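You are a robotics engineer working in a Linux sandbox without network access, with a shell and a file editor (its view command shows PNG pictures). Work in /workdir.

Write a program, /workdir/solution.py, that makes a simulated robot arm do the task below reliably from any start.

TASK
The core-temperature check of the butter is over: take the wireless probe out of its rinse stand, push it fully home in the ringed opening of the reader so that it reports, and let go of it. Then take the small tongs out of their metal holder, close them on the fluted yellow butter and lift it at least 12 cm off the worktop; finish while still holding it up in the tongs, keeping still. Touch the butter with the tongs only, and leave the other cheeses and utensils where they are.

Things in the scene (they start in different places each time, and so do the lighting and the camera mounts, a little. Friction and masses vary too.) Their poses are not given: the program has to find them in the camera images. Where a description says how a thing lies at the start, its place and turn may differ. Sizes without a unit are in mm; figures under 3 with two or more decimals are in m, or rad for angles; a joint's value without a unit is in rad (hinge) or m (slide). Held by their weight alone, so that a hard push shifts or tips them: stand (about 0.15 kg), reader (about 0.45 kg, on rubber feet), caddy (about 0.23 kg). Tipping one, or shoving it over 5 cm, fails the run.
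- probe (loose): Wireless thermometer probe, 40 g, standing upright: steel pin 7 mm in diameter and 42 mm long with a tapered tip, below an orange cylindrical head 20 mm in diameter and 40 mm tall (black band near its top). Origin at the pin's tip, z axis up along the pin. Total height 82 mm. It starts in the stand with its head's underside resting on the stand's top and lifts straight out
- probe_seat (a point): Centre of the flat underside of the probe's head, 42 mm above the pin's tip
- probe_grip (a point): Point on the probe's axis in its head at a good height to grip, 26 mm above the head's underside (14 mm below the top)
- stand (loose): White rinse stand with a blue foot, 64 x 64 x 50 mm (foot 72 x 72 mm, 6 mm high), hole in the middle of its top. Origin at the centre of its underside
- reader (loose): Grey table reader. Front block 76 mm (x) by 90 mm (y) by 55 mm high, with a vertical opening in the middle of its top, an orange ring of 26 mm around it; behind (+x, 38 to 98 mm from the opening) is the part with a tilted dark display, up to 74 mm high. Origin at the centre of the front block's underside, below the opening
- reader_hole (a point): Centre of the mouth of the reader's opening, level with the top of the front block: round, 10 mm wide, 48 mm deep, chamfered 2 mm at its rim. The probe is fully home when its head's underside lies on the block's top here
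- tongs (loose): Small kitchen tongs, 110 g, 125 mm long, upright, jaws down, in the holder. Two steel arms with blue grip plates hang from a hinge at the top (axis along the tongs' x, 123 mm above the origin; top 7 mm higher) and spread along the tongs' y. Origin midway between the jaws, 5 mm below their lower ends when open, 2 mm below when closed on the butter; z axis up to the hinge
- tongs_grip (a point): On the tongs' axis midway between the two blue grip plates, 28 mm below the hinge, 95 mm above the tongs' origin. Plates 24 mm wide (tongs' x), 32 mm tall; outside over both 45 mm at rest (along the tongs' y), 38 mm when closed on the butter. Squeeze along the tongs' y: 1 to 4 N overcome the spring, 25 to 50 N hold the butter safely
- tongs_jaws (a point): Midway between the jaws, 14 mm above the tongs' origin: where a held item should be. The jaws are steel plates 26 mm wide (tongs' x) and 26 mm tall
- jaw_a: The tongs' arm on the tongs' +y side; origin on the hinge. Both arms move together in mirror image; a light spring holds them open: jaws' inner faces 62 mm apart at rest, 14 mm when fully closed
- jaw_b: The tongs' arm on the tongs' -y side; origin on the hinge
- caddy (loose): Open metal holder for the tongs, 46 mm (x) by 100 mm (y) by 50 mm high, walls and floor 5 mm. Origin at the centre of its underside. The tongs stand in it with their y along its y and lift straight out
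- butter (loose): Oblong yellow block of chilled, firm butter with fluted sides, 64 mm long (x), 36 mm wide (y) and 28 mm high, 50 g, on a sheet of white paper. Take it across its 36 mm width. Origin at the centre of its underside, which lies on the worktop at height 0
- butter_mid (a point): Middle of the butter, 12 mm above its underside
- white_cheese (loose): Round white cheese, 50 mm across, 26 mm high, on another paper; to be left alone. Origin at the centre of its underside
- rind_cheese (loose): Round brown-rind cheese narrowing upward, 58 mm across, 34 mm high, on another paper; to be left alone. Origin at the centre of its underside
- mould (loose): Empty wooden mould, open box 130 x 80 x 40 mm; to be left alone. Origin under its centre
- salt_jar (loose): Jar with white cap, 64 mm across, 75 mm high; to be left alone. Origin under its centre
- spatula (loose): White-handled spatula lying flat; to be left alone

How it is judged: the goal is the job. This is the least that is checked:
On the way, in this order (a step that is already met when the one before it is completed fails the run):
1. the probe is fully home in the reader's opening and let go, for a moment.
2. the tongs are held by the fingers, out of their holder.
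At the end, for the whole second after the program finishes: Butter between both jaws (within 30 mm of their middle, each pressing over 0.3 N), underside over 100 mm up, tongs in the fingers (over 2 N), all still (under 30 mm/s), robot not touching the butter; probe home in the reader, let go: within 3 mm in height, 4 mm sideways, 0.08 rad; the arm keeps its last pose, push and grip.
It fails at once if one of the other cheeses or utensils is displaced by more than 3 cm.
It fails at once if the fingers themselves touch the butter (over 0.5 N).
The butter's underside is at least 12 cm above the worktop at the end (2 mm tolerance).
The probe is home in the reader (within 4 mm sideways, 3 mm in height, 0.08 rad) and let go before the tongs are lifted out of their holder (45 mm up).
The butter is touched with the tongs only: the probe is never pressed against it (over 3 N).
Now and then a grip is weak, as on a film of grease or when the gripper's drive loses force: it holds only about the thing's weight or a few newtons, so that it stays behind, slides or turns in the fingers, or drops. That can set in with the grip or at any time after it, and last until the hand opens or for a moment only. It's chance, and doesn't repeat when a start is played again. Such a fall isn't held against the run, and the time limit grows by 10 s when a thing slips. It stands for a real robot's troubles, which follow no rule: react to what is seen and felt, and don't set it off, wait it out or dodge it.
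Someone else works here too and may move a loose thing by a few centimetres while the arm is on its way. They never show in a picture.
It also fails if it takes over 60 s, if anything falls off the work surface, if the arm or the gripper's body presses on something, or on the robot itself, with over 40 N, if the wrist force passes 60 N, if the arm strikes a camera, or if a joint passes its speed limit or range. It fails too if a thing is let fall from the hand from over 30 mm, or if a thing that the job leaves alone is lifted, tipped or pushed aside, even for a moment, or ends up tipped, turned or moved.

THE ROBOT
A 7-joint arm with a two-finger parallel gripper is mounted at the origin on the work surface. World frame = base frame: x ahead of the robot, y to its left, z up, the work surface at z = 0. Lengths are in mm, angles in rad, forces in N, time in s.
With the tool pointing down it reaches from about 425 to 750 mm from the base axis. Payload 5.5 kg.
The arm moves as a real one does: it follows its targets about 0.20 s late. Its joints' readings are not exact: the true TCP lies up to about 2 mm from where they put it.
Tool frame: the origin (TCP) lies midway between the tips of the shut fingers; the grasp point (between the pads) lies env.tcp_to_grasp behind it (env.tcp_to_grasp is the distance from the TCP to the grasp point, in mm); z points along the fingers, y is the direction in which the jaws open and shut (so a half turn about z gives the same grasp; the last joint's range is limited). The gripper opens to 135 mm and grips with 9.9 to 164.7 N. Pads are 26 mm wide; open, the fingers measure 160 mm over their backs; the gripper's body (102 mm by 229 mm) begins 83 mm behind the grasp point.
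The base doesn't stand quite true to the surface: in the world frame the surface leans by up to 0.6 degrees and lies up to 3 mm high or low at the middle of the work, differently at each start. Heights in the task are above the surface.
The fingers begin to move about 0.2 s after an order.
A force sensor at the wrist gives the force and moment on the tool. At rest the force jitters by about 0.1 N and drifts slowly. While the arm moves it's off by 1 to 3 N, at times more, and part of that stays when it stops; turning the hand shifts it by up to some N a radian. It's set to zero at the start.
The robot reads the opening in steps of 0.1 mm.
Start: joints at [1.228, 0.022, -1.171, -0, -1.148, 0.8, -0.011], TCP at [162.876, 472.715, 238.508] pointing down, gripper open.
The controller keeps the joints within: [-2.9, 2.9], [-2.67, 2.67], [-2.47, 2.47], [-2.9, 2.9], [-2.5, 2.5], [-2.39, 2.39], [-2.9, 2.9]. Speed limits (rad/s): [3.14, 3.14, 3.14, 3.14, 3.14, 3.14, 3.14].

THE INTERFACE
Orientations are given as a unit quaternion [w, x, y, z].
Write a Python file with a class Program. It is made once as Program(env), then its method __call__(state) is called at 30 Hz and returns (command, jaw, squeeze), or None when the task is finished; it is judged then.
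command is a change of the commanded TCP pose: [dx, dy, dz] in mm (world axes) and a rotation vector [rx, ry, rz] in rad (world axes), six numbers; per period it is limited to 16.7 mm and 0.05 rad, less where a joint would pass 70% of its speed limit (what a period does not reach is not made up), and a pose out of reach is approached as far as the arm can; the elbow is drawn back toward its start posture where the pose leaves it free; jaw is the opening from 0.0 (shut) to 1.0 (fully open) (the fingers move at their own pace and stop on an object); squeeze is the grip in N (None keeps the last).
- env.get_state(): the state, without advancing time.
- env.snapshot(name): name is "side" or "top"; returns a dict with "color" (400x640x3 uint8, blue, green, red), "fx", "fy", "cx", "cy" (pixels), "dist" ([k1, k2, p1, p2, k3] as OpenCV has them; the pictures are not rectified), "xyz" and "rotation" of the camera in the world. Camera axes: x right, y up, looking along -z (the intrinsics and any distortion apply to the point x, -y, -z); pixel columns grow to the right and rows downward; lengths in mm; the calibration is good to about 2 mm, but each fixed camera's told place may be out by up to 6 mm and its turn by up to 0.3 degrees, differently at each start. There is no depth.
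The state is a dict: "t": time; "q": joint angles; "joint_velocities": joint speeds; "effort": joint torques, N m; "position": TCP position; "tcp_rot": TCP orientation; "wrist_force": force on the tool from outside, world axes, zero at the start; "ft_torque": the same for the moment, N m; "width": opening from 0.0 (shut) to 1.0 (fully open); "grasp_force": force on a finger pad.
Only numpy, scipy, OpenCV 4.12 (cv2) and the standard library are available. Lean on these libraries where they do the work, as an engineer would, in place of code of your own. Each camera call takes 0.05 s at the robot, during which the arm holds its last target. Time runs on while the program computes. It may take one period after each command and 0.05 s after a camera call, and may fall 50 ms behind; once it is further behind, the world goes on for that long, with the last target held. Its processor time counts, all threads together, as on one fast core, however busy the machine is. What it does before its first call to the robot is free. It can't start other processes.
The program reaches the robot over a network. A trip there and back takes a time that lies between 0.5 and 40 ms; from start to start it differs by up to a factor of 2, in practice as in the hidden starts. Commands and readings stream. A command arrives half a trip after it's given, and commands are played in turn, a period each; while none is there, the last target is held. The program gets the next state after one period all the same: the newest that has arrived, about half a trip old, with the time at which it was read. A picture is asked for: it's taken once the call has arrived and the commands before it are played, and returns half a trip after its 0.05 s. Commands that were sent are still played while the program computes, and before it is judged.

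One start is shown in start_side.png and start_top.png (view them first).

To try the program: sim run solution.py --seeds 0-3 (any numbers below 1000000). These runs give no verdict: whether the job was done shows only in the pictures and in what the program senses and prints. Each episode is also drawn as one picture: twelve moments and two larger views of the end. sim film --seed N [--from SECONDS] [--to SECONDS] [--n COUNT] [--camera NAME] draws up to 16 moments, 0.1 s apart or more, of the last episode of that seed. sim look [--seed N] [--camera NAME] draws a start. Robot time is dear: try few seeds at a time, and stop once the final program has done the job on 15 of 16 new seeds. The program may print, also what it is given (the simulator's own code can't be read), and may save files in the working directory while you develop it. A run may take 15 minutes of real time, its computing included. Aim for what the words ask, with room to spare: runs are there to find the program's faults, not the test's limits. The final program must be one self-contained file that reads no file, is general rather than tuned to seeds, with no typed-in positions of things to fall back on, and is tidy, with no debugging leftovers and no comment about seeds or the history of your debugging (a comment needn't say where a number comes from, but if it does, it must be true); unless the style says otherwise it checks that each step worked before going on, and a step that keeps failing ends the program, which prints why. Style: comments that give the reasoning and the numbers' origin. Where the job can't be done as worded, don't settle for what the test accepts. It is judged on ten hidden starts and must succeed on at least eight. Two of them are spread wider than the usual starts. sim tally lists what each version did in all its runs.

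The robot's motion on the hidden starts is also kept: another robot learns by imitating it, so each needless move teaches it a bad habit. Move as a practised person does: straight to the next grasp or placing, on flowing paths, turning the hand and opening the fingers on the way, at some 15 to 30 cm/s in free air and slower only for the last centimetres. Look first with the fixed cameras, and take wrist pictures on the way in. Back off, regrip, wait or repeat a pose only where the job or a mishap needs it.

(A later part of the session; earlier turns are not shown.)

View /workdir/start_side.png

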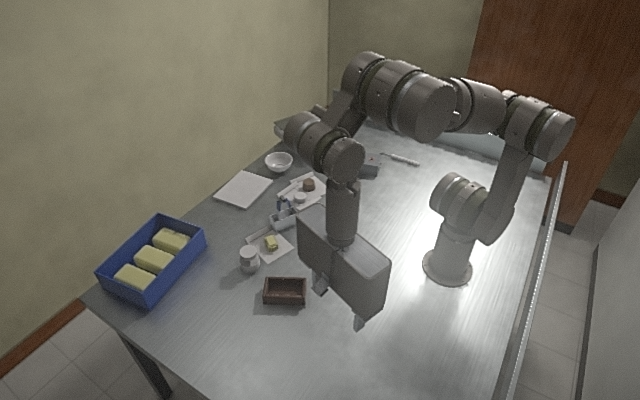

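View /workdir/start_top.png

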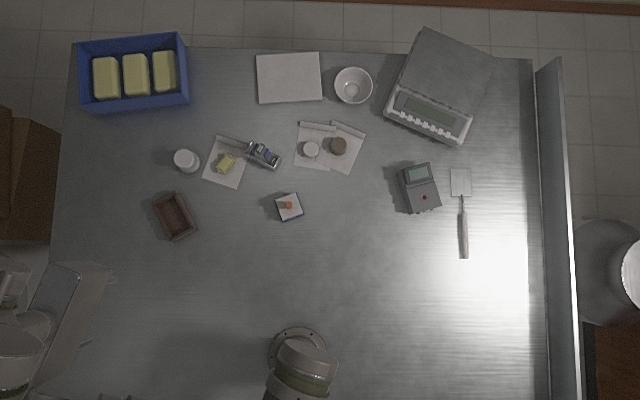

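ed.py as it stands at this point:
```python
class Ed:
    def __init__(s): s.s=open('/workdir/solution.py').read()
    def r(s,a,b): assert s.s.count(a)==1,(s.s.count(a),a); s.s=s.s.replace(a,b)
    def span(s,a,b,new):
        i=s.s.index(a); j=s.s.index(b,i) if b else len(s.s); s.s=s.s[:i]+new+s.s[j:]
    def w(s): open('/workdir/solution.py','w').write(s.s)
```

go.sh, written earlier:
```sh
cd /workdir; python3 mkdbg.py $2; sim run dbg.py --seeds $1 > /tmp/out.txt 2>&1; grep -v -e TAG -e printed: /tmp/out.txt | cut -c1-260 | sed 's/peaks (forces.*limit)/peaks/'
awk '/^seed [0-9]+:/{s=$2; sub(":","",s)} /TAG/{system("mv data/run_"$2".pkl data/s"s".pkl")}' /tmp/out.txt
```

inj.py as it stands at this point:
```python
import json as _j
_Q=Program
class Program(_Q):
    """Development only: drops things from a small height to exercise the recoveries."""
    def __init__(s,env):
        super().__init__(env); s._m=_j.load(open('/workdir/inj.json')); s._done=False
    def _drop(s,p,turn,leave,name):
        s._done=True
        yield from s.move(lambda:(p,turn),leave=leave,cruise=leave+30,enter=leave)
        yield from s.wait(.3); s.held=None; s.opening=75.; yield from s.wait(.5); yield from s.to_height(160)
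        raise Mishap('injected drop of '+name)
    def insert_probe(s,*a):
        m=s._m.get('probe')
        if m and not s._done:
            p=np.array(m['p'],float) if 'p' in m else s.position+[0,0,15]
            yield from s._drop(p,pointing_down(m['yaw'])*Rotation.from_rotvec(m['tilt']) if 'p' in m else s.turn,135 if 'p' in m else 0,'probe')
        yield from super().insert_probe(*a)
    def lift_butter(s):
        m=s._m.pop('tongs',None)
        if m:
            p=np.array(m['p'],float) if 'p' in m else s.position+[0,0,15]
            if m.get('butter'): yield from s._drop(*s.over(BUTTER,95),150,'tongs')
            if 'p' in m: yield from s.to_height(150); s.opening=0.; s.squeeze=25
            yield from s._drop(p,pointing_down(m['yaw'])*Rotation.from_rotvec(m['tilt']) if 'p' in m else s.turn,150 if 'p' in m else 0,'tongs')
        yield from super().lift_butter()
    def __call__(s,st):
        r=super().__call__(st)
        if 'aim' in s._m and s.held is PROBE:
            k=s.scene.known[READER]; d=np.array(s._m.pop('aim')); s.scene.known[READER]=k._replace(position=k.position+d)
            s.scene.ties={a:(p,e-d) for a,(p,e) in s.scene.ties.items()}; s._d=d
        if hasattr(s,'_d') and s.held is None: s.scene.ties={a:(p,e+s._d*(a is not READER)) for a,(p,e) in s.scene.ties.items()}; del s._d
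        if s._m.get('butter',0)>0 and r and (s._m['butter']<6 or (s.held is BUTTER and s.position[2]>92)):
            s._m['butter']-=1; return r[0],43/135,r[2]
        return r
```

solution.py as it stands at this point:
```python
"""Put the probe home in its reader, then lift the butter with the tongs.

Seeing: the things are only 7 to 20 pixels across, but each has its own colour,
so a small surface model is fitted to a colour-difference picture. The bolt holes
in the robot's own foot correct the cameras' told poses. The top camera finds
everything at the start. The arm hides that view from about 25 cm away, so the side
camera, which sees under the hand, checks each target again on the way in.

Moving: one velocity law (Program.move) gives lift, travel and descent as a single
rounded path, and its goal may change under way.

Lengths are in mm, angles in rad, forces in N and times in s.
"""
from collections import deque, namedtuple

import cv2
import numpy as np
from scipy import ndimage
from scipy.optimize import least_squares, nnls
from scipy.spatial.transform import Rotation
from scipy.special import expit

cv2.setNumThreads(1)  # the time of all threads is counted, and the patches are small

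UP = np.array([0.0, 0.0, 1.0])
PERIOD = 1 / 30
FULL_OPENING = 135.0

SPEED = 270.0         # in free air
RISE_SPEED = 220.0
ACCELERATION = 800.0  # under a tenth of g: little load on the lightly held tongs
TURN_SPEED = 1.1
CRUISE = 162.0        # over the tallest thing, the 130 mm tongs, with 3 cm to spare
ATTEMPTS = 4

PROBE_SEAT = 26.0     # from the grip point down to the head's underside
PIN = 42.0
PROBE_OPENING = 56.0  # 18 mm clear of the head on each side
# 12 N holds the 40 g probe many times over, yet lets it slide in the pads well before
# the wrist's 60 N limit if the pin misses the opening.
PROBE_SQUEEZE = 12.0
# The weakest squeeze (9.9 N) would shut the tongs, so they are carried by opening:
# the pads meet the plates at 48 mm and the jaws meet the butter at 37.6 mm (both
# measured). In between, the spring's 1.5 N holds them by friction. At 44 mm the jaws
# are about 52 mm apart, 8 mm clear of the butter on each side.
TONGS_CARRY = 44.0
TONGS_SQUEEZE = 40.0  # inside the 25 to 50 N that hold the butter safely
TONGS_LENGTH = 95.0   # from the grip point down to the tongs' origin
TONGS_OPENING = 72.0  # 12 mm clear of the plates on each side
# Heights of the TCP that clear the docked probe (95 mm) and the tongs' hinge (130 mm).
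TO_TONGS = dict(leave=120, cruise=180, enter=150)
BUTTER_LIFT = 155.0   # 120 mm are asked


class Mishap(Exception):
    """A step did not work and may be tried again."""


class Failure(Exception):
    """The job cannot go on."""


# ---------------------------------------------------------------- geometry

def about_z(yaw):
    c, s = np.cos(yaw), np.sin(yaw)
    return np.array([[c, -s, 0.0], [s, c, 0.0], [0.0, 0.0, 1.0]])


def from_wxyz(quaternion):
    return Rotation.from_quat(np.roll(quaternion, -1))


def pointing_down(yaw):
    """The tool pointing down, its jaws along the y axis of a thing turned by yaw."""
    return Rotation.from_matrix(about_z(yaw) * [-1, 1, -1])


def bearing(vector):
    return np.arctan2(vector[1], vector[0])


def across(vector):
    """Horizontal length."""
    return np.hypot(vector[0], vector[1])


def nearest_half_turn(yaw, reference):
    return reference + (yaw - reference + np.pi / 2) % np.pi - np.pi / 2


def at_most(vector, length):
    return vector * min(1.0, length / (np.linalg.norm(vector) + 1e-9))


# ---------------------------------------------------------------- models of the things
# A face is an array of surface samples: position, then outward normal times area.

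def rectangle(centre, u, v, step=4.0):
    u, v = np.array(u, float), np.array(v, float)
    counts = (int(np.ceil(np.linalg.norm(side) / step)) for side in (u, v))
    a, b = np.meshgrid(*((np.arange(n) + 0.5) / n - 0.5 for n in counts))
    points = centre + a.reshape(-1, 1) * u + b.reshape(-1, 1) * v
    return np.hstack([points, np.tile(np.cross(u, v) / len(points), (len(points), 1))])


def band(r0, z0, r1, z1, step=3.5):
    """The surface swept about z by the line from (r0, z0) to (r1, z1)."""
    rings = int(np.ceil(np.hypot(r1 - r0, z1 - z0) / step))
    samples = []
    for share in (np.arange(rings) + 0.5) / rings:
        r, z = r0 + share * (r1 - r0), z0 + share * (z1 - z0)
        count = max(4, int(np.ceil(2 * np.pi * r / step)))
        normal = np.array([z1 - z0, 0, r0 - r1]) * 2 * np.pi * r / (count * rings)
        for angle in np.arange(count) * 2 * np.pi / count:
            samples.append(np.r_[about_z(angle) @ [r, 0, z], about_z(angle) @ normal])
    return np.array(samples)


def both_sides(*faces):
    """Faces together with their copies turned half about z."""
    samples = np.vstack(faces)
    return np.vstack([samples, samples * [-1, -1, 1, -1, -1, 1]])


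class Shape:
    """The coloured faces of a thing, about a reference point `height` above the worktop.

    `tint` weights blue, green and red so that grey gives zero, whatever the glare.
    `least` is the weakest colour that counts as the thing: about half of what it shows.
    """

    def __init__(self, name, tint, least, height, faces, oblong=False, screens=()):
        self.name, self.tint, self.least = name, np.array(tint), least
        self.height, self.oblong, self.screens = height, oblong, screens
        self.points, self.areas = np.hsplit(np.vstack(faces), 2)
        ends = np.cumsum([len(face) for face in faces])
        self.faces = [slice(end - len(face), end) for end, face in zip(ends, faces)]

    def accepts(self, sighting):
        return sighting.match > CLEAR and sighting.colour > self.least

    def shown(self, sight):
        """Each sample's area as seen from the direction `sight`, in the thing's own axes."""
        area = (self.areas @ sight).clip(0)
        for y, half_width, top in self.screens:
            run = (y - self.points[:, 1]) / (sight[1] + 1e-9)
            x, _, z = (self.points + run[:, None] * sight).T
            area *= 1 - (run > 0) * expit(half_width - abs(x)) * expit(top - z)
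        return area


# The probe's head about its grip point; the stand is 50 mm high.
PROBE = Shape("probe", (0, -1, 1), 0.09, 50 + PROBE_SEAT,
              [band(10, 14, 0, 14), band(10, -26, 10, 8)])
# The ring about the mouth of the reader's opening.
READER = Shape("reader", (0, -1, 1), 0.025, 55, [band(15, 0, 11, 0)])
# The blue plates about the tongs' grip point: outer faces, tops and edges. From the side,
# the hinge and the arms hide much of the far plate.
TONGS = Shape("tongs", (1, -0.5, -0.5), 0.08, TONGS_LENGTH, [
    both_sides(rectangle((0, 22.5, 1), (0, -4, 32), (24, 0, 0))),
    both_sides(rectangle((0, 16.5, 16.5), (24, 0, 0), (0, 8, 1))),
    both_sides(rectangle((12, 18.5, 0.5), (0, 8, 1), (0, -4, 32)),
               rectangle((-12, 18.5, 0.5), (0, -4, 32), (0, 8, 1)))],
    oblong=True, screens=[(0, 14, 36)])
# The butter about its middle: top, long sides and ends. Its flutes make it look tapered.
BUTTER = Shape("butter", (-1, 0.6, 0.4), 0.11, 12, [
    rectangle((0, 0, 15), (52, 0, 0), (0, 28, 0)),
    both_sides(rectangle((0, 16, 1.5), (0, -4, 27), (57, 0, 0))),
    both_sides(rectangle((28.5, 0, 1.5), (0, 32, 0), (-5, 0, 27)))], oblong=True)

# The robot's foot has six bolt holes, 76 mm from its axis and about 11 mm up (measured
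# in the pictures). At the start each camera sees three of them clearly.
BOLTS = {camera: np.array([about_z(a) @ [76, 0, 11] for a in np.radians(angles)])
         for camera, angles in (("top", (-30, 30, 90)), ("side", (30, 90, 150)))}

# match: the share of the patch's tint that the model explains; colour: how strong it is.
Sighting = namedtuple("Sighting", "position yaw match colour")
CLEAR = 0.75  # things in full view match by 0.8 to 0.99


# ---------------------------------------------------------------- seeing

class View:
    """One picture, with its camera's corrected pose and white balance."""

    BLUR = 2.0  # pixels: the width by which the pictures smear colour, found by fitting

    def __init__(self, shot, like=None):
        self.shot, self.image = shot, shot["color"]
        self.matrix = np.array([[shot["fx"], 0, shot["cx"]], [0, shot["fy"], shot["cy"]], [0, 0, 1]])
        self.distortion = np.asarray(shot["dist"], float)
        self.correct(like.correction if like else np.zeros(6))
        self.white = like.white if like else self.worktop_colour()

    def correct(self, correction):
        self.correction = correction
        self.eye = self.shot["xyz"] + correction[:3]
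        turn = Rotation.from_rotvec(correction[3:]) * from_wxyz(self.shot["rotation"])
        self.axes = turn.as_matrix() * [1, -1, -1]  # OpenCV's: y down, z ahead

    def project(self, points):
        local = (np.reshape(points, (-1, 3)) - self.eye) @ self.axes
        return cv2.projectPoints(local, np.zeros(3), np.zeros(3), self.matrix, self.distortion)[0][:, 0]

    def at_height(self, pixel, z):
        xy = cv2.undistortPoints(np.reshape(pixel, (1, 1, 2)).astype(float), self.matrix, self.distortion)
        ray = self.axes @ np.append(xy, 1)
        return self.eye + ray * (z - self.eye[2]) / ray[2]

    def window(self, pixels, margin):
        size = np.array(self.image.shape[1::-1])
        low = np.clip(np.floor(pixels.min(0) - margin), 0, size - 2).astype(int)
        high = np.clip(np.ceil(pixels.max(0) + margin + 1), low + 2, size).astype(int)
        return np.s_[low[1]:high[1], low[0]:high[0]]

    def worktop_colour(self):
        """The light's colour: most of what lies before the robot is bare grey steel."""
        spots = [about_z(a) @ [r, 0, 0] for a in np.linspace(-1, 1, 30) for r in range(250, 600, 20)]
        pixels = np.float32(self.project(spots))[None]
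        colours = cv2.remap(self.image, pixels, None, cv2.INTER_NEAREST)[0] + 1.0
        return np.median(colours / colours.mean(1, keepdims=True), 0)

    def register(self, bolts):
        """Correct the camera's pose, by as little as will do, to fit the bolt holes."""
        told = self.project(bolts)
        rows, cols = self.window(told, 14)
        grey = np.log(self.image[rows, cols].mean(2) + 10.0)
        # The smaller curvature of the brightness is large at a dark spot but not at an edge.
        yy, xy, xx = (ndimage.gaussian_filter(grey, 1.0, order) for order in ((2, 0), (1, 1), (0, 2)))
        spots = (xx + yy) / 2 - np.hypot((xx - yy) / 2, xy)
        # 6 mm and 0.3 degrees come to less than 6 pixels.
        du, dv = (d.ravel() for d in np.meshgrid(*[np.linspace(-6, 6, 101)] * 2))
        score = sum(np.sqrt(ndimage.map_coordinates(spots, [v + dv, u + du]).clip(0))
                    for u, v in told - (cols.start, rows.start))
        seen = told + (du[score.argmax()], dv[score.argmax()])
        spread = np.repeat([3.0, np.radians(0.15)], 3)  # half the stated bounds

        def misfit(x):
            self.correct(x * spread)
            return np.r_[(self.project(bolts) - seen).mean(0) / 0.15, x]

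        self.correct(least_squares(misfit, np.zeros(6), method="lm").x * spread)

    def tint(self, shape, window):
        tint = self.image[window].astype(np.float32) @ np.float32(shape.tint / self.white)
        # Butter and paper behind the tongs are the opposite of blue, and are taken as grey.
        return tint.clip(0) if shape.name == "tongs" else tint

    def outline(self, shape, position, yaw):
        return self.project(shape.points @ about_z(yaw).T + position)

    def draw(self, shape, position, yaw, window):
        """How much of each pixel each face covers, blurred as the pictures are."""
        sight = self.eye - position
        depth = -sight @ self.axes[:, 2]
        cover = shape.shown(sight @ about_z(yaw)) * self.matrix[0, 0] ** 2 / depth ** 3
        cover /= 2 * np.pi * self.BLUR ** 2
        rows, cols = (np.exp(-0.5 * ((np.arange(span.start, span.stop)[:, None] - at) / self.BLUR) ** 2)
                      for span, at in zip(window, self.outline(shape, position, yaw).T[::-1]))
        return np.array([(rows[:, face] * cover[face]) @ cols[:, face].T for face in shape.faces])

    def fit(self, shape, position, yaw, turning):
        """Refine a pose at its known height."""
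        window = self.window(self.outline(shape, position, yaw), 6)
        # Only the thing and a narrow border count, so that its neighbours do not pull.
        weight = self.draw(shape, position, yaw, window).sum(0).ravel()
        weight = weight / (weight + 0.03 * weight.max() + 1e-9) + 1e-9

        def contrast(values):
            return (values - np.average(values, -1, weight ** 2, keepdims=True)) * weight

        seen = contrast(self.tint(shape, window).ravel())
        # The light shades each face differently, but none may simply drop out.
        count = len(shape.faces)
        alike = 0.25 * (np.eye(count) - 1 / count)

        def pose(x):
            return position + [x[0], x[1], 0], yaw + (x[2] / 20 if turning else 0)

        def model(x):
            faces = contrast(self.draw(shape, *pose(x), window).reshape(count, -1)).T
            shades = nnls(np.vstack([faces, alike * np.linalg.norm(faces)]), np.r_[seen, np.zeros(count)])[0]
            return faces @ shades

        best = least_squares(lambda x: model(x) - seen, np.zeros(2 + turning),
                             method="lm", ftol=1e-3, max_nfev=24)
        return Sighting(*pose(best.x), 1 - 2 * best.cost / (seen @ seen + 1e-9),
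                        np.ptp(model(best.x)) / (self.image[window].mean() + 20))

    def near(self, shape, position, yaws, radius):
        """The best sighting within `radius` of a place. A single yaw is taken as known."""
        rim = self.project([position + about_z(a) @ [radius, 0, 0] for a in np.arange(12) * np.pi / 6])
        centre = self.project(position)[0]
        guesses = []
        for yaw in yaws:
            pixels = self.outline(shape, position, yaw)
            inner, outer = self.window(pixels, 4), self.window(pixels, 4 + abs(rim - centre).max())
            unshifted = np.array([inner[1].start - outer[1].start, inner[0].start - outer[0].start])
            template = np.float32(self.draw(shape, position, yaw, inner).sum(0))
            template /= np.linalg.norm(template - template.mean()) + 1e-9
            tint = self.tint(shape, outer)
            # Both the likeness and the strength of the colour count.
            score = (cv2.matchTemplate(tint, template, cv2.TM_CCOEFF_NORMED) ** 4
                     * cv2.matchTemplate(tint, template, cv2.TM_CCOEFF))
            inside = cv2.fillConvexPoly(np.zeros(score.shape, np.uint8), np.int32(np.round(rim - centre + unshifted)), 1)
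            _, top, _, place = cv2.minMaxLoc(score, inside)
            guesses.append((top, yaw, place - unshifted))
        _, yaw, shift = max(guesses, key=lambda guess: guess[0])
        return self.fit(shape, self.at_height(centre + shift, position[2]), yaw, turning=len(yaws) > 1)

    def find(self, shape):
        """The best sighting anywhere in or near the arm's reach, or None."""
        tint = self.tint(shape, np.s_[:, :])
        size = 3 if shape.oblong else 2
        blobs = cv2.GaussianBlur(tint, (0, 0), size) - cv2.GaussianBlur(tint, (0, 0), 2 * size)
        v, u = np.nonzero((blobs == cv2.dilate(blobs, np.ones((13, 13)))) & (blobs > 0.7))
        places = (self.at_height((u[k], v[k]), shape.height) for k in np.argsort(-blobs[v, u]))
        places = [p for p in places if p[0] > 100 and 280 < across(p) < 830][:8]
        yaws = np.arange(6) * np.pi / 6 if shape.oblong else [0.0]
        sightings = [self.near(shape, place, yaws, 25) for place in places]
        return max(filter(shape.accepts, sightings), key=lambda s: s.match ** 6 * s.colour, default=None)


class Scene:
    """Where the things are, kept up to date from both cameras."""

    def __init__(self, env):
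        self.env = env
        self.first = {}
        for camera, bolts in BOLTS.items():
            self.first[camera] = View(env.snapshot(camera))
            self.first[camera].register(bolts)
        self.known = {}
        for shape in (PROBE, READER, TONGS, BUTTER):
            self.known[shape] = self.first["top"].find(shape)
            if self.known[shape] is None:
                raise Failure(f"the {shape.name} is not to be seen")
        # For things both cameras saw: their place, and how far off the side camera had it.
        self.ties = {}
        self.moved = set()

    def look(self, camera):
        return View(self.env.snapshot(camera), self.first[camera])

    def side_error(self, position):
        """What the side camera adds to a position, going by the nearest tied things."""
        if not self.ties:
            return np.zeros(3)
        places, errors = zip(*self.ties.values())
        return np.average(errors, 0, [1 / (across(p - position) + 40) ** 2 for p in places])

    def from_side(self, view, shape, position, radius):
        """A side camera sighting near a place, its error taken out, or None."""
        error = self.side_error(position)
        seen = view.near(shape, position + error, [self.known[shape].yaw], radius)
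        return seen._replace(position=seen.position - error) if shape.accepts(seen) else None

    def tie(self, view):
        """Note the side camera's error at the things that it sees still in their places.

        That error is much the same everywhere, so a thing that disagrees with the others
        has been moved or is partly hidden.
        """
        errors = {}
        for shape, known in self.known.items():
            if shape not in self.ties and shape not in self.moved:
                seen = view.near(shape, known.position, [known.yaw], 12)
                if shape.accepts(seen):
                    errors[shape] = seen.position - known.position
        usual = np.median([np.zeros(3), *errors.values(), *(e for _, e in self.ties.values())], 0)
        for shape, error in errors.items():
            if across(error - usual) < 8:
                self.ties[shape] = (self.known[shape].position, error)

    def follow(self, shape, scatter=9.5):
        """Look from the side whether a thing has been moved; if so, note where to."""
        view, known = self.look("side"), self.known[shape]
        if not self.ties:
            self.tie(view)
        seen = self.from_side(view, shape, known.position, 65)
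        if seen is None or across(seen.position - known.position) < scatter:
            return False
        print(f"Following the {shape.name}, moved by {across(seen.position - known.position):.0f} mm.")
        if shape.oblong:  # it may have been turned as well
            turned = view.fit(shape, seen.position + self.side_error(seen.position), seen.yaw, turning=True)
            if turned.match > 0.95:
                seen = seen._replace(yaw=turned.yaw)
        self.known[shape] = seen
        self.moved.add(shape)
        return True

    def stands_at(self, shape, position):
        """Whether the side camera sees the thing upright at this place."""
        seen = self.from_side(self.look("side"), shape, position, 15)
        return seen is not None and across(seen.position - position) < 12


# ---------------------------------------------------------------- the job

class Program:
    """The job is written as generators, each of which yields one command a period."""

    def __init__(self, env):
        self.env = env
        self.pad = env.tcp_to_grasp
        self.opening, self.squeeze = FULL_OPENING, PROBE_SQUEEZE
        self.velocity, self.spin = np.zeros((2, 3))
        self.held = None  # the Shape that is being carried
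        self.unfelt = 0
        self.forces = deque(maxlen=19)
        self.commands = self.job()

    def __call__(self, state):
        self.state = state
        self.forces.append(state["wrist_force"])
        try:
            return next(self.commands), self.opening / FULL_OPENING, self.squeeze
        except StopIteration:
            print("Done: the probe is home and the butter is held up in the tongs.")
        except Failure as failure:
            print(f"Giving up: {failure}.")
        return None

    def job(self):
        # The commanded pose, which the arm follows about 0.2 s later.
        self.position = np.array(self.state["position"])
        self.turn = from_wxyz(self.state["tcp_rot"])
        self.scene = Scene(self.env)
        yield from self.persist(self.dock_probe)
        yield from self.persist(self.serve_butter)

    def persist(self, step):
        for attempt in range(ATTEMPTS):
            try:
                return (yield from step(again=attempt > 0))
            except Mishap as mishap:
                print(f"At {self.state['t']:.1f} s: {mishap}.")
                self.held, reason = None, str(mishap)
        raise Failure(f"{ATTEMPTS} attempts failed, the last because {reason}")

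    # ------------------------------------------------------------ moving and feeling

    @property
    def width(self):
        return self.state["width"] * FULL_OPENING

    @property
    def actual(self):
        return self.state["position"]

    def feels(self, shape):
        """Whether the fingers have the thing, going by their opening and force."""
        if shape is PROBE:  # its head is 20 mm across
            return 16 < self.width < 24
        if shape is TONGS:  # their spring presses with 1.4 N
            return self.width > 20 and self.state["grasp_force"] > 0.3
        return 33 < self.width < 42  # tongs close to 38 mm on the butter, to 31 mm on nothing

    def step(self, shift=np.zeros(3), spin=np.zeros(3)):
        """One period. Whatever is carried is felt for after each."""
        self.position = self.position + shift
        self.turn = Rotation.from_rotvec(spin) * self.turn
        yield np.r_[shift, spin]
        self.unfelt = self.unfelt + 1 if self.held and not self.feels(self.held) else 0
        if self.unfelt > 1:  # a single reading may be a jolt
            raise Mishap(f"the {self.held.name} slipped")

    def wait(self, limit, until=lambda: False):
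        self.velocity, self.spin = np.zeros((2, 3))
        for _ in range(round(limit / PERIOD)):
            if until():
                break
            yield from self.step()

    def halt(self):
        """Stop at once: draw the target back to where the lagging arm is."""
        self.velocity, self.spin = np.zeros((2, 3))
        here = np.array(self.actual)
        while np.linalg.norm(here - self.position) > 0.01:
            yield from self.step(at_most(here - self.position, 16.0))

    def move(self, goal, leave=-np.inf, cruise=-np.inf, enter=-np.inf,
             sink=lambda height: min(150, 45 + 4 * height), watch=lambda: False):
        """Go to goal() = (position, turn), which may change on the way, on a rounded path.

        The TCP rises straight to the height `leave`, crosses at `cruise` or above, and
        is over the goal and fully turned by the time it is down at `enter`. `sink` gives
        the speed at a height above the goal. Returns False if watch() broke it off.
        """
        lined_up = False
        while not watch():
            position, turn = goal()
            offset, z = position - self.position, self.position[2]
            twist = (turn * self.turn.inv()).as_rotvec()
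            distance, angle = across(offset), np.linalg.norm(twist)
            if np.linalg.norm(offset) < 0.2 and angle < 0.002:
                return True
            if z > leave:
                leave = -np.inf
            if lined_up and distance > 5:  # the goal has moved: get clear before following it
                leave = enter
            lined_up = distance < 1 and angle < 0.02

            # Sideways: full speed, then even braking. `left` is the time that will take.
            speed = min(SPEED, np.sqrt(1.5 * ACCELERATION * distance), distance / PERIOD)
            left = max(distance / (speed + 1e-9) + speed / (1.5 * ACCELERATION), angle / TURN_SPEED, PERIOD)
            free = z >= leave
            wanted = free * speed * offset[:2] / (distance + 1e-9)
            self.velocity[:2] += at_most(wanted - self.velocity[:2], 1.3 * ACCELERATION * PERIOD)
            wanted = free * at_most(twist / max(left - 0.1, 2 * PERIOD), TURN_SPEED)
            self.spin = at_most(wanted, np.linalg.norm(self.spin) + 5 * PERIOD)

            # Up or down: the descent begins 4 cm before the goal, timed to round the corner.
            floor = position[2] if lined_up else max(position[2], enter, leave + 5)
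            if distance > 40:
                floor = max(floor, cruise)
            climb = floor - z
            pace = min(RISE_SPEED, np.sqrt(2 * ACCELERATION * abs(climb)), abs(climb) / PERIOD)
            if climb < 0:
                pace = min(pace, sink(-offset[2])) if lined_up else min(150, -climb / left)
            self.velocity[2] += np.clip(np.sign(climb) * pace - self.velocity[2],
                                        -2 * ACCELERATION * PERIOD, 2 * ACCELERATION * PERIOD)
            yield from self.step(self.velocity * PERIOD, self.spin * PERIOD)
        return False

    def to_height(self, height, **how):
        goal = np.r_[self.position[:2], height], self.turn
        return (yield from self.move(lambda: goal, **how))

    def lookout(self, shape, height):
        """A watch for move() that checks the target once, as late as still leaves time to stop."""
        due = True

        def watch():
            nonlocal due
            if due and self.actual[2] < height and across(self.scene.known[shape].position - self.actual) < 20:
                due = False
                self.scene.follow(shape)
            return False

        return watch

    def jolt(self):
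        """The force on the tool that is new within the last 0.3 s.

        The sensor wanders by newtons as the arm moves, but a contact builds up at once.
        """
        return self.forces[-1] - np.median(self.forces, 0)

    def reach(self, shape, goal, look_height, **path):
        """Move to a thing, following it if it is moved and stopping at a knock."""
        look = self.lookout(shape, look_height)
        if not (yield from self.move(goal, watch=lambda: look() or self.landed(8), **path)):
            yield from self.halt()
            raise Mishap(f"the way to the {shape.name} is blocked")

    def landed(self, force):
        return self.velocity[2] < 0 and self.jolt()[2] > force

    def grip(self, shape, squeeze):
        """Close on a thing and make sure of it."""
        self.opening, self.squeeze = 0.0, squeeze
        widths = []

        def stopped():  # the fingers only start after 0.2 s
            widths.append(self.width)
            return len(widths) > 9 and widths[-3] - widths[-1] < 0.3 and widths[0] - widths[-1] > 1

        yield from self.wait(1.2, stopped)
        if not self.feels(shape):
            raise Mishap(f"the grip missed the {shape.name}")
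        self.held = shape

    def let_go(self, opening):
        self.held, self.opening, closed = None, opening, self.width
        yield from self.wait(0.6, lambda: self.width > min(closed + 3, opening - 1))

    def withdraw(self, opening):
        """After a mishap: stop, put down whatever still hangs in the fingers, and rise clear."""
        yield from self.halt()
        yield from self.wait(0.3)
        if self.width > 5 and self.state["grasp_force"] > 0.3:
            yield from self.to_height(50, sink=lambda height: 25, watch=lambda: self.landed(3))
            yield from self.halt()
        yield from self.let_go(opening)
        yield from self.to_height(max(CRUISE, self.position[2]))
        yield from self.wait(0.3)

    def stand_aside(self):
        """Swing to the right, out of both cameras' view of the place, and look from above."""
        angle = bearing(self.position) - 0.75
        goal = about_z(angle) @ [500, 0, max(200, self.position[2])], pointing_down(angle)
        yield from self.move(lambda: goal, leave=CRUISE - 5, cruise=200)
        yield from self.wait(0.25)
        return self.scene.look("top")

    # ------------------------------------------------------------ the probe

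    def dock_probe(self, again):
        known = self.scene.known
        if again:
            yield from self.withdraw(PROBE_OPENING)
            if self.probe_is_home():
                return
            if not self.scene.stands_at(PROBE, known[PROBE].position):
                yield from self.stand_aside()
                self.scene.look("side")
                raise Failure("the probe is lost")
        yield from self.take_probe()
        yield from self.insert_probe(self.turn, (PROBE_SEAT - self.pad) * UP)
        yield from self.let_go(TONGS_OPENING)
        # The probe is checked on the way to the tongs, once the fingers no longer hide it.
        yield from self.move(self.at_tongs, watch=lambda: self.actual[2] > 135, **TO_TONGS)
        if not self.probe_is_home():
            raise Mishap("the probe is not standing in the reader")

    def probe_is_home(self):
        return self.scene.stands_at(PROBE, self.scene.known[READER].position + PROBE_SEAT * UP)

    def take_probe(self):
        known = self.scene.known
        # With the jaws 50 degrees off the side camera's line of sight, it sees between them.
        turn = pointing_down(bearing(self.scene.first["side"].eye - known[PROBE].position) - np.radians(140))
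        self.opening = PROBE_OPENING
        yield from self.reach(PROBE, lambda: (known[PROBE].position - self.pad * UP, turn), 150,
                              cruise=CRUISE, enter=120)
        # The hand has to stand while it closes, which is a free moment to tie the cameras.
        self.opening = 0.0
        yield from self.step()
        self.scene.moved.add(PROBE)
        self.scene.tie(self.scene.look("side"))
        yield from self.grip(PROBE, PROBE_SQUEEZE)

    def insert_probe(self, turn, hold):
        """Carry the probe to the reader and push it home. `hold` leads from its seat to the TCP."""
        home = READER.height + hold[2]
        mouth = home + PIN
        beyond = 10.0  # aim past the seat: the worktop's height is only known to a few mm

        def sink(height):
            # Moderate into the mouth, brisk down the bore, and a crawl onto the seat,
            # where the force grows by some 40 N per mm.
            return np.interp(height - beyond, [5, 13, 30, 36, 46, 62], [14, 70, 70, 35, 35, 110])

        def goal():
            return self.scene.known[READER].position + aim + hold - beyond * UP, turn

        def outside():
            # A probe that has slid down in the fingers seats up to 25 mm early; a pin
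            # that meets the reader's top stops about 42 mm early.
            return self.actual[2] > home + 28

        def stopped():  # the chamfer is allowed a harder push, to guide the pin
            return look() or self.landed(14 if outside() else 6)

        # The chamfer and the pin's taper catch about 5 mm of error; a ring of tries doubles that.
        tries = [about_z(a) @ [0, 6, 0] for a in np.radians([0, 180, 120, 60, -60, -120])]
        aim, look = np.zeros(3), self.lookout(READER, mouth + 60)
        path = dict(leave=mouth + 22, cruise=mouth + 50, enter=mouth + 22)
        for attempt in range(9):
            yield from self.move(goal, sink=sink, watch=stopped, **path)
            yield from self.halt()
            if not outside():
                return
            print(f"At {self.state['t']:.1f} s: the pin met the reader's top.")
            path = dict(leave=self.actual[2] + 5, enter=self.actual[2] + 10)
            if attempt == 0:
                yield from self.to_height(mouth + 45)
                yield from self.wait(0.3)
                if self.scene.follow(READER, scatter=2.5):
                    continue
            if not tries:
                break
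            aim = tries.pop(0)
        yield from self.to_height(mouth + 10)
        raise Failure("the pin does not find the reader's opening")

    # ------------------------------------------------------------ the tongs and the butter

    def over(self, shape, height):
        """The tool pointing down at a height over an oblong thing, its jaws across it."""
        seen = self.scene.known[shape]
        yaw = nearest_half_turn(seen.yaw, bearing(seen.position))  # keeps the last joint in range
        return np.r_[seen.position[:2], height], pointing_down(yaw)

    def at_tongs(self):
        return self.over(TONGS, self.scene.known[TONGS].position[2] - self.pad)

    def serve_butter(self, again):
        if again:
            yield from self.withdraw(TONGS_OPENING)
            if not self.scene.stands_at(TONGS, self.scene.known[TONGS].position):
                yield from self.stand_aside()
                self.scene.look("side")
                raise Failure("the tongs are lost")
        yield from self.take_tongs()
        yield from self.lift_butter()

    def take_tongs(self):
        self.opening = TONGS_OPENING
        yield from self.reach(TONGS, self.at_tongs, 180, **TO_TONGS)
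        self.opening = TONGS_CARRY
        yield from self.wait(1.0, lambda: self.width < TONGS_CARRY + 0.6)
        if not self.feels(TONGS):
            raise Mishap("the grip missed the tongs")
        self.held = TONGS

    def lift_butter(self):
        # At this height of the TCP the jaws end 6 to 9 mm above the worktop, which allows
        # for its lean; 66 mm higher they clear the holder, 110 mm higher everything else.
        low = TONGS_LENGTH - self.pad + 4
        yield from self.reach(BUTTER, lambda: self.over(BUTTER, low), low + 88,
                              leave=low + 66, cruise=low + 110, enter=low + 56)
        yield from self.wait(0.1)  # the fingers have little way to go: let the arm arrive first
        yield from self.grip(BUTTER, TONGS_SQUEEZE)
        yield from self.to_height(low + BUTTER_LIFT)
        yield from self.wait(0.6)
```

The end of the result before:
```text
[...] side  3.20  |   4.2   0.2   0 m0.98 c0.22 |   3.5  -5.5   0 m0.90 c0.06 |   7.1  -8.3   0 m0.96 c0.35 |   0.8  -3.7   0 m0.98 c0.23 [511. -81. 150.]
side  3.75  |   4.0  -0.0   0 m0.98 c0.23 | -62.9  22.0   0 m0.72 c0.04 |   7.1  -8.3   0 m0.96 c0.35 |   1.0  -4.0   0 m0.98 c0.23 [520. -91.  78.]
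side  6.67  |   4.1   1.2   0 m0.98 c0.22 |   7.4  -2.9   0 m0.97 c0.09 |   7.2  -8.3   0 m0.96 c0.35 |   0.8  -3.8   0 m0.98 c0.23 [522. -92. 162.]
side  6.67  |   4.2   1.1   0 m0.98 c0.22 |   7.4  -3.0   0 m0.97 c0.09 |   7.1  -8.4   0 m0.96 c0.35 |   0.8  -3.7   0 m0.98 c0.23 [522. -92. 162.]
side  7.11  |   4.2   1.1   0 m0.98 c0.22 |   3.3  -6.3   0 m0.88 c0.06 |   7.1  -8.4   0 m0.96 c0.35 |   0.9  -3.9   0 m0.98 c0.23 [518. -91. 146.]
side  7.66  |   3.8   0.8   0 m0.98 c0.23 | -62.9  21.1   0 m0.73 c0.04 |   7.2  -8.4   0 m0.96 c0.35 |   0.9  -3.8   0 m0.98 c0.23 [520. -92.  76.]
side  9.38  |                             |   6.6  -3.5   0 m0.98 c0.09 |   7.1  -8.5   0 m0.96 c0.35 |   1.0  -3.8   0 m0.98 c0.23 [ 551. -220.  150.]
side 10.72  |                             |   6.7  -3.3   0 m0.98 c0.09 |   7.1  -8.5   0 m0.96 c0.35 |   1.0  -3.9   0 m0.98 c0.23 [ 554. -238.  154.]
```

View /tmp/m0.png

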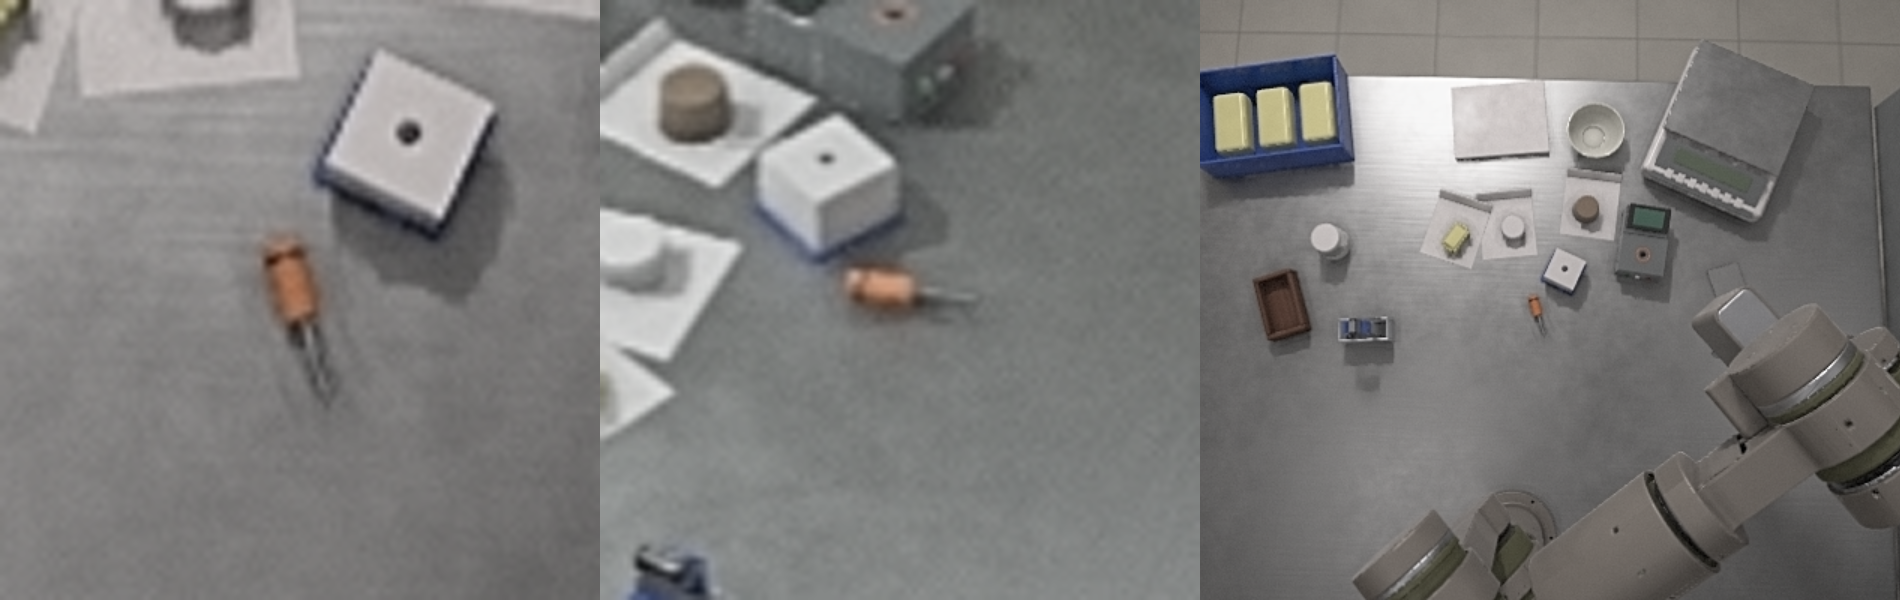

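```bash
cd /workdir; export OMP_NUM_THREADS=1; python3 - <<'E'
from ed import Ed
e=Ed()
# --- lying shapes
e.r('''    `least` is the weakest colour that counts as the thing: about half of what it shows.
''','''    `least` is the weakest colour that counts as the thing: about two thirds of what it
    shows in the dullest light. `screens` are uncoloured parts that hide others, each a
    plate across y given by its y, half width and top. `tail` is where a fallen thing's
    bare steel end lies: from and to how far from the reference point, and its half width.
''')
e.r("oblong=False, screens=()):","oblong=False, screens=(), tail=None):")
e.r("self.height, self.oblong, self.screens = height, oblong, screens","self.height, self.oblong, self.screens, self.tail = height, oblong, screens, tail")
e.r('''    def accepts(self''','''    def fallen(self, roll, height, tail):
        """The thing turned by `roll` about its own axis, then laid down with its top toward +x."""
        turn = Rotation.from_euler("zy", [roll, np.pi / 2])
        faces = [np.hstack([turn.apply(self.points[f]), turn.apply(self.areas[f])]) for f in self.faces]
        return Shape(self.name, self.tint, self.least, height, faces, oblong=True, tail=tail)

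    def accepts(self''')
e.r('''
# The robot's foot has''','''
# How a dropped thing can come to rest, as (shape, height): the probe on the worktop or on
# the reader; the tongs flat, on one arm, or standing on their jaws' ends.
LYING_PROBE = PROBE.fallen(0, 10, (30, 66, 5))
RESTING = {
    PROBE: [(LYING_PROBE, 10), (LYING_PROBE, READER.height + 10), (PROBE, PROBE.height)],
    TONGS: [(TONGS.fallen(0, 13, (25, 90, 34)), 13), (TONGS.fallen(np.pi / 2, 23, (25, 90, 15)), 23),
            (TONGS, TONGS_LENGTH - 5)],
}

# The robot's foot has''')
e.r('''

class Scene:''','''
    def edges(self):
        grey = np.log(self.image.mean(2, dtype=np.float32) + 10)
        return cv2.magnitude(cv2.Sobel(grey, -1, 1, 0), cv2.Sobel(grey, -1, 0, 1))

    def heading(self, shape, position, before):
        """The yaw of a fallen thing. Its steel end has no colour, but shows as new edges."""
        new = (self.edges() - cv2.dilate(before.edges(), np.ones((3, 3)))).clip(0, 1)
        start, end, half_width = shape.tail
        tail = rectangle((-(start + end) / 2, 0, 0), (end - start, 0, 0), (0, 2 * half_width, 0), 3)[:, :3]

        def evidence(yaw):
            pixels = self.project(tail @ about_z(yaw).T + position)
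            return ndimage.map_coordinates(new, pixels.T[::-1], order=1).mean()

        return max(np.radians(np.arange(0, 360, 4)), key=evidence)


class Scene:''')
# --- ties keep the clearest sighting
e.span("        # For things both cameras saw","    def look(",'''        self.ties = {}      # for things that both cameras saw in their first place
        self.moved = set()  # things that have left it
        self.tie(self.first["side"])

''')
e.r('CLEAR = 0.75','# error: how far off the side camera had a thing whose position the top camera gave.\nTie = namedtuple("Tie", "position error match")\nCLEAR = 0.75')
e.span("        places, errors = zip","    def from_side",'''        ties = self.ties.values()
        weights = [1 / ((across(t.position - position) + 40) * (1.01 - t.match)) ** 2 for t in ties]
        return np.average([t.error for t in ties], 0, weights)

''')
e.span("        has been moved or is partly hidden.","    def follow",'''        has been moved. A partly hidden thing is seen a little off, so the clearest sighting
        of each is the one kept.
        """
        fresh = {}
        for shape, known in self.known.items():
            if shape not in self.moved:
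                seen = view.near(shape, known.position, [known.yaw], 12)
                if shape.accepts(seen) and across(seen.position - known.position) < 15:
                    fresh[shape] = Tie(known.position, seen.position - known.position, seen.match)
        usual = np.median([np.zeros(3), *(t.error for t in {**fresh, **self.ties}.values())], 0)
        for shape, tie in fresh.items():
            if across(tie.error - usual) < 8 and (shape not in self.ties or tie.match > self.ties[shape].match):
                self.ties[shape] = tie

''')
e.r("        if not self.ties:\n            self.tie(view)\n","        if shape is PROBE:  # the first look that the hand does not block\n            self.tie(view)\n")
e.r('''

# ---------------------------------------------------------------- the job''','''
    def find_dropped(self, thing, place):
        """How a thing dropped near a place has come to rest, as (shape, sighting)."""
        top, side = self.look("top"), self.look("side")
        options = []
        for shape, height in RESTING[thing]:
            yaws = np.arange(8) * np.pi / 8 if shape.oblong else [0.0]
            seen = top.near(shape, np.r_[place[:2], height], yaws, 200)
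            if shape.accepts(seen):
                # Only at the true height does the side camera see it in the same place.
                expected = seen.position + self.side_error(seen.position)
                other = side.near(shape, expected, [seen.yaw], 10)
                agree = shape.accepts(other) and across(other.position - expected) < 15
                options.append((seen.match + agree * other.match, shape, seen))
        if not options:
            raise Mishap(f"the dropped {thing.name} cannot be seen")
        _, shape, seen = max(options, key=lambda option: option[0])
        if shape.tail:
            # The colour gives the more exact line where it is oblong; the edges tell its ends apart.
            heading = top.heading(shape, seen.position, self.first["top"])
            line = nearest_half_turn(seen.yaw, heading)
            seen = top.fit(shape, seen.position, line if abs(line - heading) < 0.3 else heading, turning=False)
        return shape, seen


# ---------------------------------------------------------------- the job''')
e.r("        return 33 < self.width < 42  # tongs close to 38 mm on the butter, to 31 mm on nothing","        # The tongs close to 38 mm on the butter and to about 30 mm on nothing.\n        return 33 < self.width < 42 and self.state[\"grasp_force\"] > 10")
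e.span("            if due and self.actual[2] < height","                due = False",'''            over_it = across(self.scene.known[shape].position - self.actual) < 20
            if due and over_it and self.actual[2] < height and self.velocity[2] < 0:
''')
e.r('''            raise Mishap(f"the grip missed the {shape.name}")
        self.held = shape''','''            raise Mishap(f"the grip did not take the {shape.name}")
        self.held = shape''')
e.span("    def withdraw(","    def stand_aside",'''    def withdraw(self, opening):
        """After a mishap: put down whatever still hangs in the fingers, and rise clear."""
        if self.width > 5 and self.state["grasp_force"] > 0.3:
            # Even held by their very top, the tongs touch down no higher than at 125 mm.
            yield from self.to_height(50, sink=lambda height: np.interp(height, [80, 110], [18, 120]),
                                      watch=lambda: self.landed(5))
            yield from self.halt()
        yield from self.let_go(opening)
        yield from self.to_height(max(CRUISE, self.position[2]))
        yield from self.wait(0.3)

    def swing(self, position, turn, **path):
        """A move that may meet a joint's limit, where commands are lost: check it, and make up."""
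        for _ in range(3):
            yield from self.move(lambda: (position, turn), **path)
            yield from self.wait(0.6)
            reached = from_wxyz(self.state["tcp_rot"])
            if np.linalg.norm(self.actual - position) < 3 and (turn * reached.inv()).magnitude() < 0.02:
                return
            self.position, self.turn = np.array(self.actual), reached
        raise Failure("the arm cannot take the pose that the fallen thing needs")

''')
e.span("        yield from self.wait(0.25)\n        return self.scene.look","        yield from self.let_go(TONGS_OPENING)",'''        yield from self.wait(0.25)

    def pick_up_fallen(self, thing, shape, seen, opening, destination):
        """Take a lying thing so that a quarter turn of the hand stands it upright.

        Returns that turn of the tool, and the vector from the thing's grip point to the TCP
        once turned. The hand leans 28 degrees one way to take it, which keeps the gripper's
        body above the stand and the reader, and so 62 degrees the other way afterward.
        """
        axis = about_z(seen.yaw)[:, 0]
        hinge = np.cross(UP, axis)
        turn = (Rotation.from_rotvec(np.radians(28) * hinge)
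                * pointing_down(nearest_half_turn(seen.yaw, bearing(seen.position))))
        at = seen.position + turn.apply(self.pad * UP)
        ground = seen.position[2] - shape.height
        self.opening = opening
        yield from self.swing(np.r_[at[:2], ground + 85], turn, cruise=CRUISE, enter=CRUISE)
        # Feel for the surface with the fingers' corners, slowly, as something may be in the way.
        yield from self.to_height(ground - 5, sink=lambda height: np.interp(height, [18, 28], [10, 25]),
                                  watch=lambda: self.landed(5))
        yield from self.halt()
        touched = self.position[2]
        if touched > ground + 16:
            yield from self.to_height(CRUISE)
            raise Mishap(f"there is no room for the fingers beside the fallen {thing.name}")
        yield from self.to_height(max(touched + 1.5, at[2]))
        self.opening, self.squeeze = 0.0, 30.0  # firm, as its weight now acts on a lever
        yield from self.wait(0.8)
        if not self.feels(thing):
            raise Mishap(f"the grip did not take the fallen {thing.name}")
        self.held = thing
        hold = self.position - seen.position
        yield from self.to_height(CRUISE)
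        # Lean to the left or right as seen from the base: inward the wrist would meet the
        # arm's own shoulder, outward it would be out of reach.
        lean = nearest_half_turn(bearing(destination) + np.pi / 2, bearing(-axis))
        righting = Rotation.from_rotvec((lean - bearing(-axis)) * UP) * Rotation.from_rotvec(-np.pi / 2 * hinge)
        return righting * turn, righting.apply(hold)

    def back_out(self):
        """Draw the leaning hand off what it has set down, and point it down again."""
        away = self.position - self.turn.apply(45 * UP), self.turn
        yield from self.move(lambda: away)
        jaws = self.turn.apply([0, 1, 0])
        yield from self.swing(np.r_[self.position[:2], 200], pointing_down(bearing(jaws) - np.pi / 2), leave=170)

    # ------------------------------------------------------------ the probe

    def dock_probe(self, again):
        if again and (yield from self.recover_probe()):
            return
        yield from self.take_probe()
        yield from self.insert_probe(self.turn, (PROBE_SEAT - self.pad) * UP)
''')
e.r('''    def probe_is_home(self):''','''    def recover_probe(self):
        """Find the probe after a mishap. True once it is home, False if it is in its stand."""
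        known, place = self.scene.known, self.position
        yield from self.withdraw(PROBE_OPENING)
        if self.probe_is_home():
            return True
        if self.scene.stands_at(PROBE, known[PROBE].position):
            return False
        yield from self.stand_aside()
        shape, seen = self.scene.find_dropped(PROBE, place)
        if shape is PROBE:
            known[PROBE] = seen
            return across(seen.position - known[READER].position) < 45
        self.scene.refresh(READER)
        turn, hold = yield from self.pick_up_fallen(PROBE, shape, seen, 40.0, known[READER].position)
        hold = hold + PROBE_SEAT * UP
        yield from self.swing(known[READER].position + hold + (PIN + 55) * UP, turn)
        self.squeeze = PROBE_SQUEEZE
        yield from self.insert_probe(turn, hold)
        yield from self.let_go(34.0)  # a leaning finger may be next to the display
        yield from self.back_out()
        if not self.probe_is_home():
            raise Mishap("the probe is not standing in the reader")
        return True

    def probe_is_home(self):''')
e.r('''    def stands_at(''','''    def refresh(self, shape):
        """Find a thing again from above, while the arm stands aside."""
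        known = self.known[shape]
        yaws = np.arange(6) * np.pi / 6 if shape.oblong else [0.0]
        seen = self.look("top").near(shape, known.position, yaws, 120 if shape is BUTTER else 50)
        if shape.accepts(seen) and seen.match > 0.9:
            self.known[shape] = seen
            self.moved.add(shape)

    def stands_at(''')
e.r('''                self.held, reason = None, str(mishap)
''','''                self.held, reason = None, str(mishap)
            yield from self.halt()
            yield from self.wait(0.3)  # for the fingers, and whatever slipped, to come to rest
''')
e.r('''            yield from self.halt()
            raise Mishap(f"the way to''','''            yield from self.halt()
            yield from self.to_height(self.position[2] + 10)
            raise Mishap(f"the way to''')
e.span("        def sink(height):\n            # Moderate","        def goal():",'''        top = None     # the TCP's height when the pin has met the reader's top

        def sink(height):
            # Moderate into the mouth, brisk down the bore, and a crawl onto the seat, where
            # the force grows by some 40 N per mm. A search crawls too, or its taps would
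            # work the probe askew in the fingers.
            if top is not None and self.position[2] > top - 9:
                return 14
            return np.interp(height - beyond, [5, 13, 30, 36, 46, 62], [14, 70, 70, 35, 35, 110])

''')
e.r("self.landed(14 if outside() else 6)","self.landed(13 if outside() and top is None else 6)")
e.span("            path = dict(leave=self.actual[2] + 5","            if not tries:",'''            top = self.actual[2]
            path = dict(leave=top + 3, enter=top + 7)
            if attempt == 0:
                yield from self.to_height(mouth + 45)
                yield from self.wait(0.3)
                moved = self.scene.follow(READER, scatter=5)
                yield from self.to_height(top + 12)
                if moved:
                    continue
''')
e.span("    def serve_butter","    def take_tongs",'''    def serve_butter(self, again):
        if again:
            yield from self.recover_tongs()
        if self.held is None:
            yield from self.take_tongs()
        if self.held is TONGS:
            yield from self.take_butter()
        yield from self.lift_butter()

    def recover_tongs(self):
        """Take stock after a mishap, until the tongs are in the hand or stand ready."""
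        if self.feels(BUTTER):  # the grip only faltered
            self.held = BUTTER
            return
        place = self.position
        # Shut on nothing or still open, they are held properly and only the butter is amiss.
        if self.feels(TONGS) and (26 < self.width < 33 or self.opening == TONGS_CARRY):
            self.held = TONGS
            yield from self.stand_aside()
            self.scene.refresh(BUTTER)
            yield from self.ease_tongs_open()
            return
        yield from self.withdraw(TONGS_OPENING)
        first = self.scene.known[TONGS].position
        if self.scene.stands_at(TONGS, first):
            return
        yield from self.stand_aside()
        shape, seen = self.scene.find_dropped(TONGS, place)
        if shape is not TONGS:
            yield from self.stand_tongs_up(shape, seen)
            yield from self.stand_aside()
            shape, seen = self.scene.find_dropped(TONGS, seen.position)
            if shape is not TONGS:
                raise Mishap("the tongs fell over again")
        if across(seen.position - first) < 25:  # on the holder's floor rather than the worktop
            seen.position[2] = first[2]
        self.scene.known[TONGS] = seen
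        self.scene.refresh(BUTTER)

    def stand_tongs_up(self, shape, seen):
        """Stand fallen tongs on their open jaws where their plates lay, to be taken from above."""
        turn, hold = yield from self.pick_up_fallen(TONGS, shape, seen, 66.0, seen.position)
        standing = np.r_[seen.position[:2], TONGS_LENGTH - 5] + hold
        yield from self.swing(standing + 110 * UP, turn)
        yield from self.to_height(standing[2] + 14)
        if self.width > 27:  # held by the plates' faces, and so squeezed shut
            yield from self.ease_tongs_open()
        yield from self.to_height(standing[2] - 12, sink=lambda height: 14, watch=lambda: self.landed(3))
        yield from self.halt()
        yield from self.let_go(TONGS_OPENING)
        yield from self.back_out()

    def ease_tongs_open(self):
        """Open slowly enough for the spring to keep the plates against the pads."""
        for self.opening in np.linspace(self.width, TONGS_CARRY, 24):
            yield from self.step()
        yield from self.wait(0.2)

''')
e.r('"the grip missed the tongs"','"the grip did not take the tongs"')
e.span("    def lift_butter",None,'''    def take_butter(self):
        # 66 mm above their working height the jaws clear the holder, at 110 mm everything else.
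        yield from self.reach(BUTTER, lambda: self.over(BUTTER, AT_BUTTER), AT_BUTTER + 88,
                              leave=AT_BUTTER + 66, cruise=AT_BUTTER + 110, enter=AT_BUTTER + 56)
        yield from self.wait(0.1)  # the fingers have little way to go: let the arm arrive first
        yield from self.grip(BUTTER, TONGS_SQUEEZE)

    def lift_butter(self):
        # Straight up, unless that is at the edge of the arm's reach.
        goal = np.r_[at_most(self.position[:2], 720), AT_BUTTER + BUTTER_LIFT], self.turn
        yield from self.move(lambda: goal, leave=AT_BUTTER + 90)
        yield from self.wait(0.6)  # the arm comes to rest, and the grip is felt meanwhile
        if self.actual[2] < AT_BUTTER + BUTTER_LIFT - 20:
            raise Failure("the arm cannot lift the butter high enough")
''')
e.r("BUTTER_LIFT = 155.0","# The TCP's height with the jaws' ends 6 to 9 mm above the worktop, which allows for its lean.\nAT_BUTTER = 87.5\nBUTTER_LIFT = 155.0")
e.w()
E
sed -i 's/lift_butter/take_butter/' inj.py
echo '{"probe":{"p":[440,-40,70],"yaw":0.3,"tilt":[0,0.4,0]},"butter":6}' > inj.json; bash go.sh 7 inj.py; cp data/s7.pkl data/s107.pkl
echo '{"aim":[0,6,0],"tongs":{"p":[450,120,88],"yaw":0.6,"tilt":[0,0.5,0]}}' > inj.json; bash go.sh 7 inj.py; cp data/s7.pkl data/s207.pkl
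```

```text
seed 7: ran (42.51 s, 0.29 s of it while the program computed)
  peaks: {'wrist_N': 25.35, 'joint_speed': 0.43}
    probe 520 -92 0 m0.99; reader 553 -245 0 m0.98; tongs 389 306 3 m0.99; butter 588 135 147 m0.99;
    At 7.4 s: injected drop of probe.
    At 33.0 s: the butter slipped.
    Done: the probe is home and the butter is held up in the tongs.
seed 7 drawn, picture: /workdir/pics/film_23_7.png
1 run
seed 7: stopped at 4.23 s: the program stopped with an error, or used up its computing time (4.23 s, 0.26 s of it while the program computed)
  peaks: {'wrist_N': 2.46, 'joint_speed': 0.22}
    Traceback (most recent call last):
      File "/workdir/dbg.py", line 979, in __call__
        s.scene.ties={a:(p,e-d) for a,(p,e) in s.scene.ties.items()}; s._d=d
                                      ^^^^^
    ValueError: too many values to unpack (expected 2)
    probe 520 -92 0 m0.99; reader 553 -245 0 m0.98; tongs 389 306 3 m0.99; butter 588 135 147 m0.99;
seed 7 drawn, picture: /workdir/pics/film_24_7.png
1 run
```

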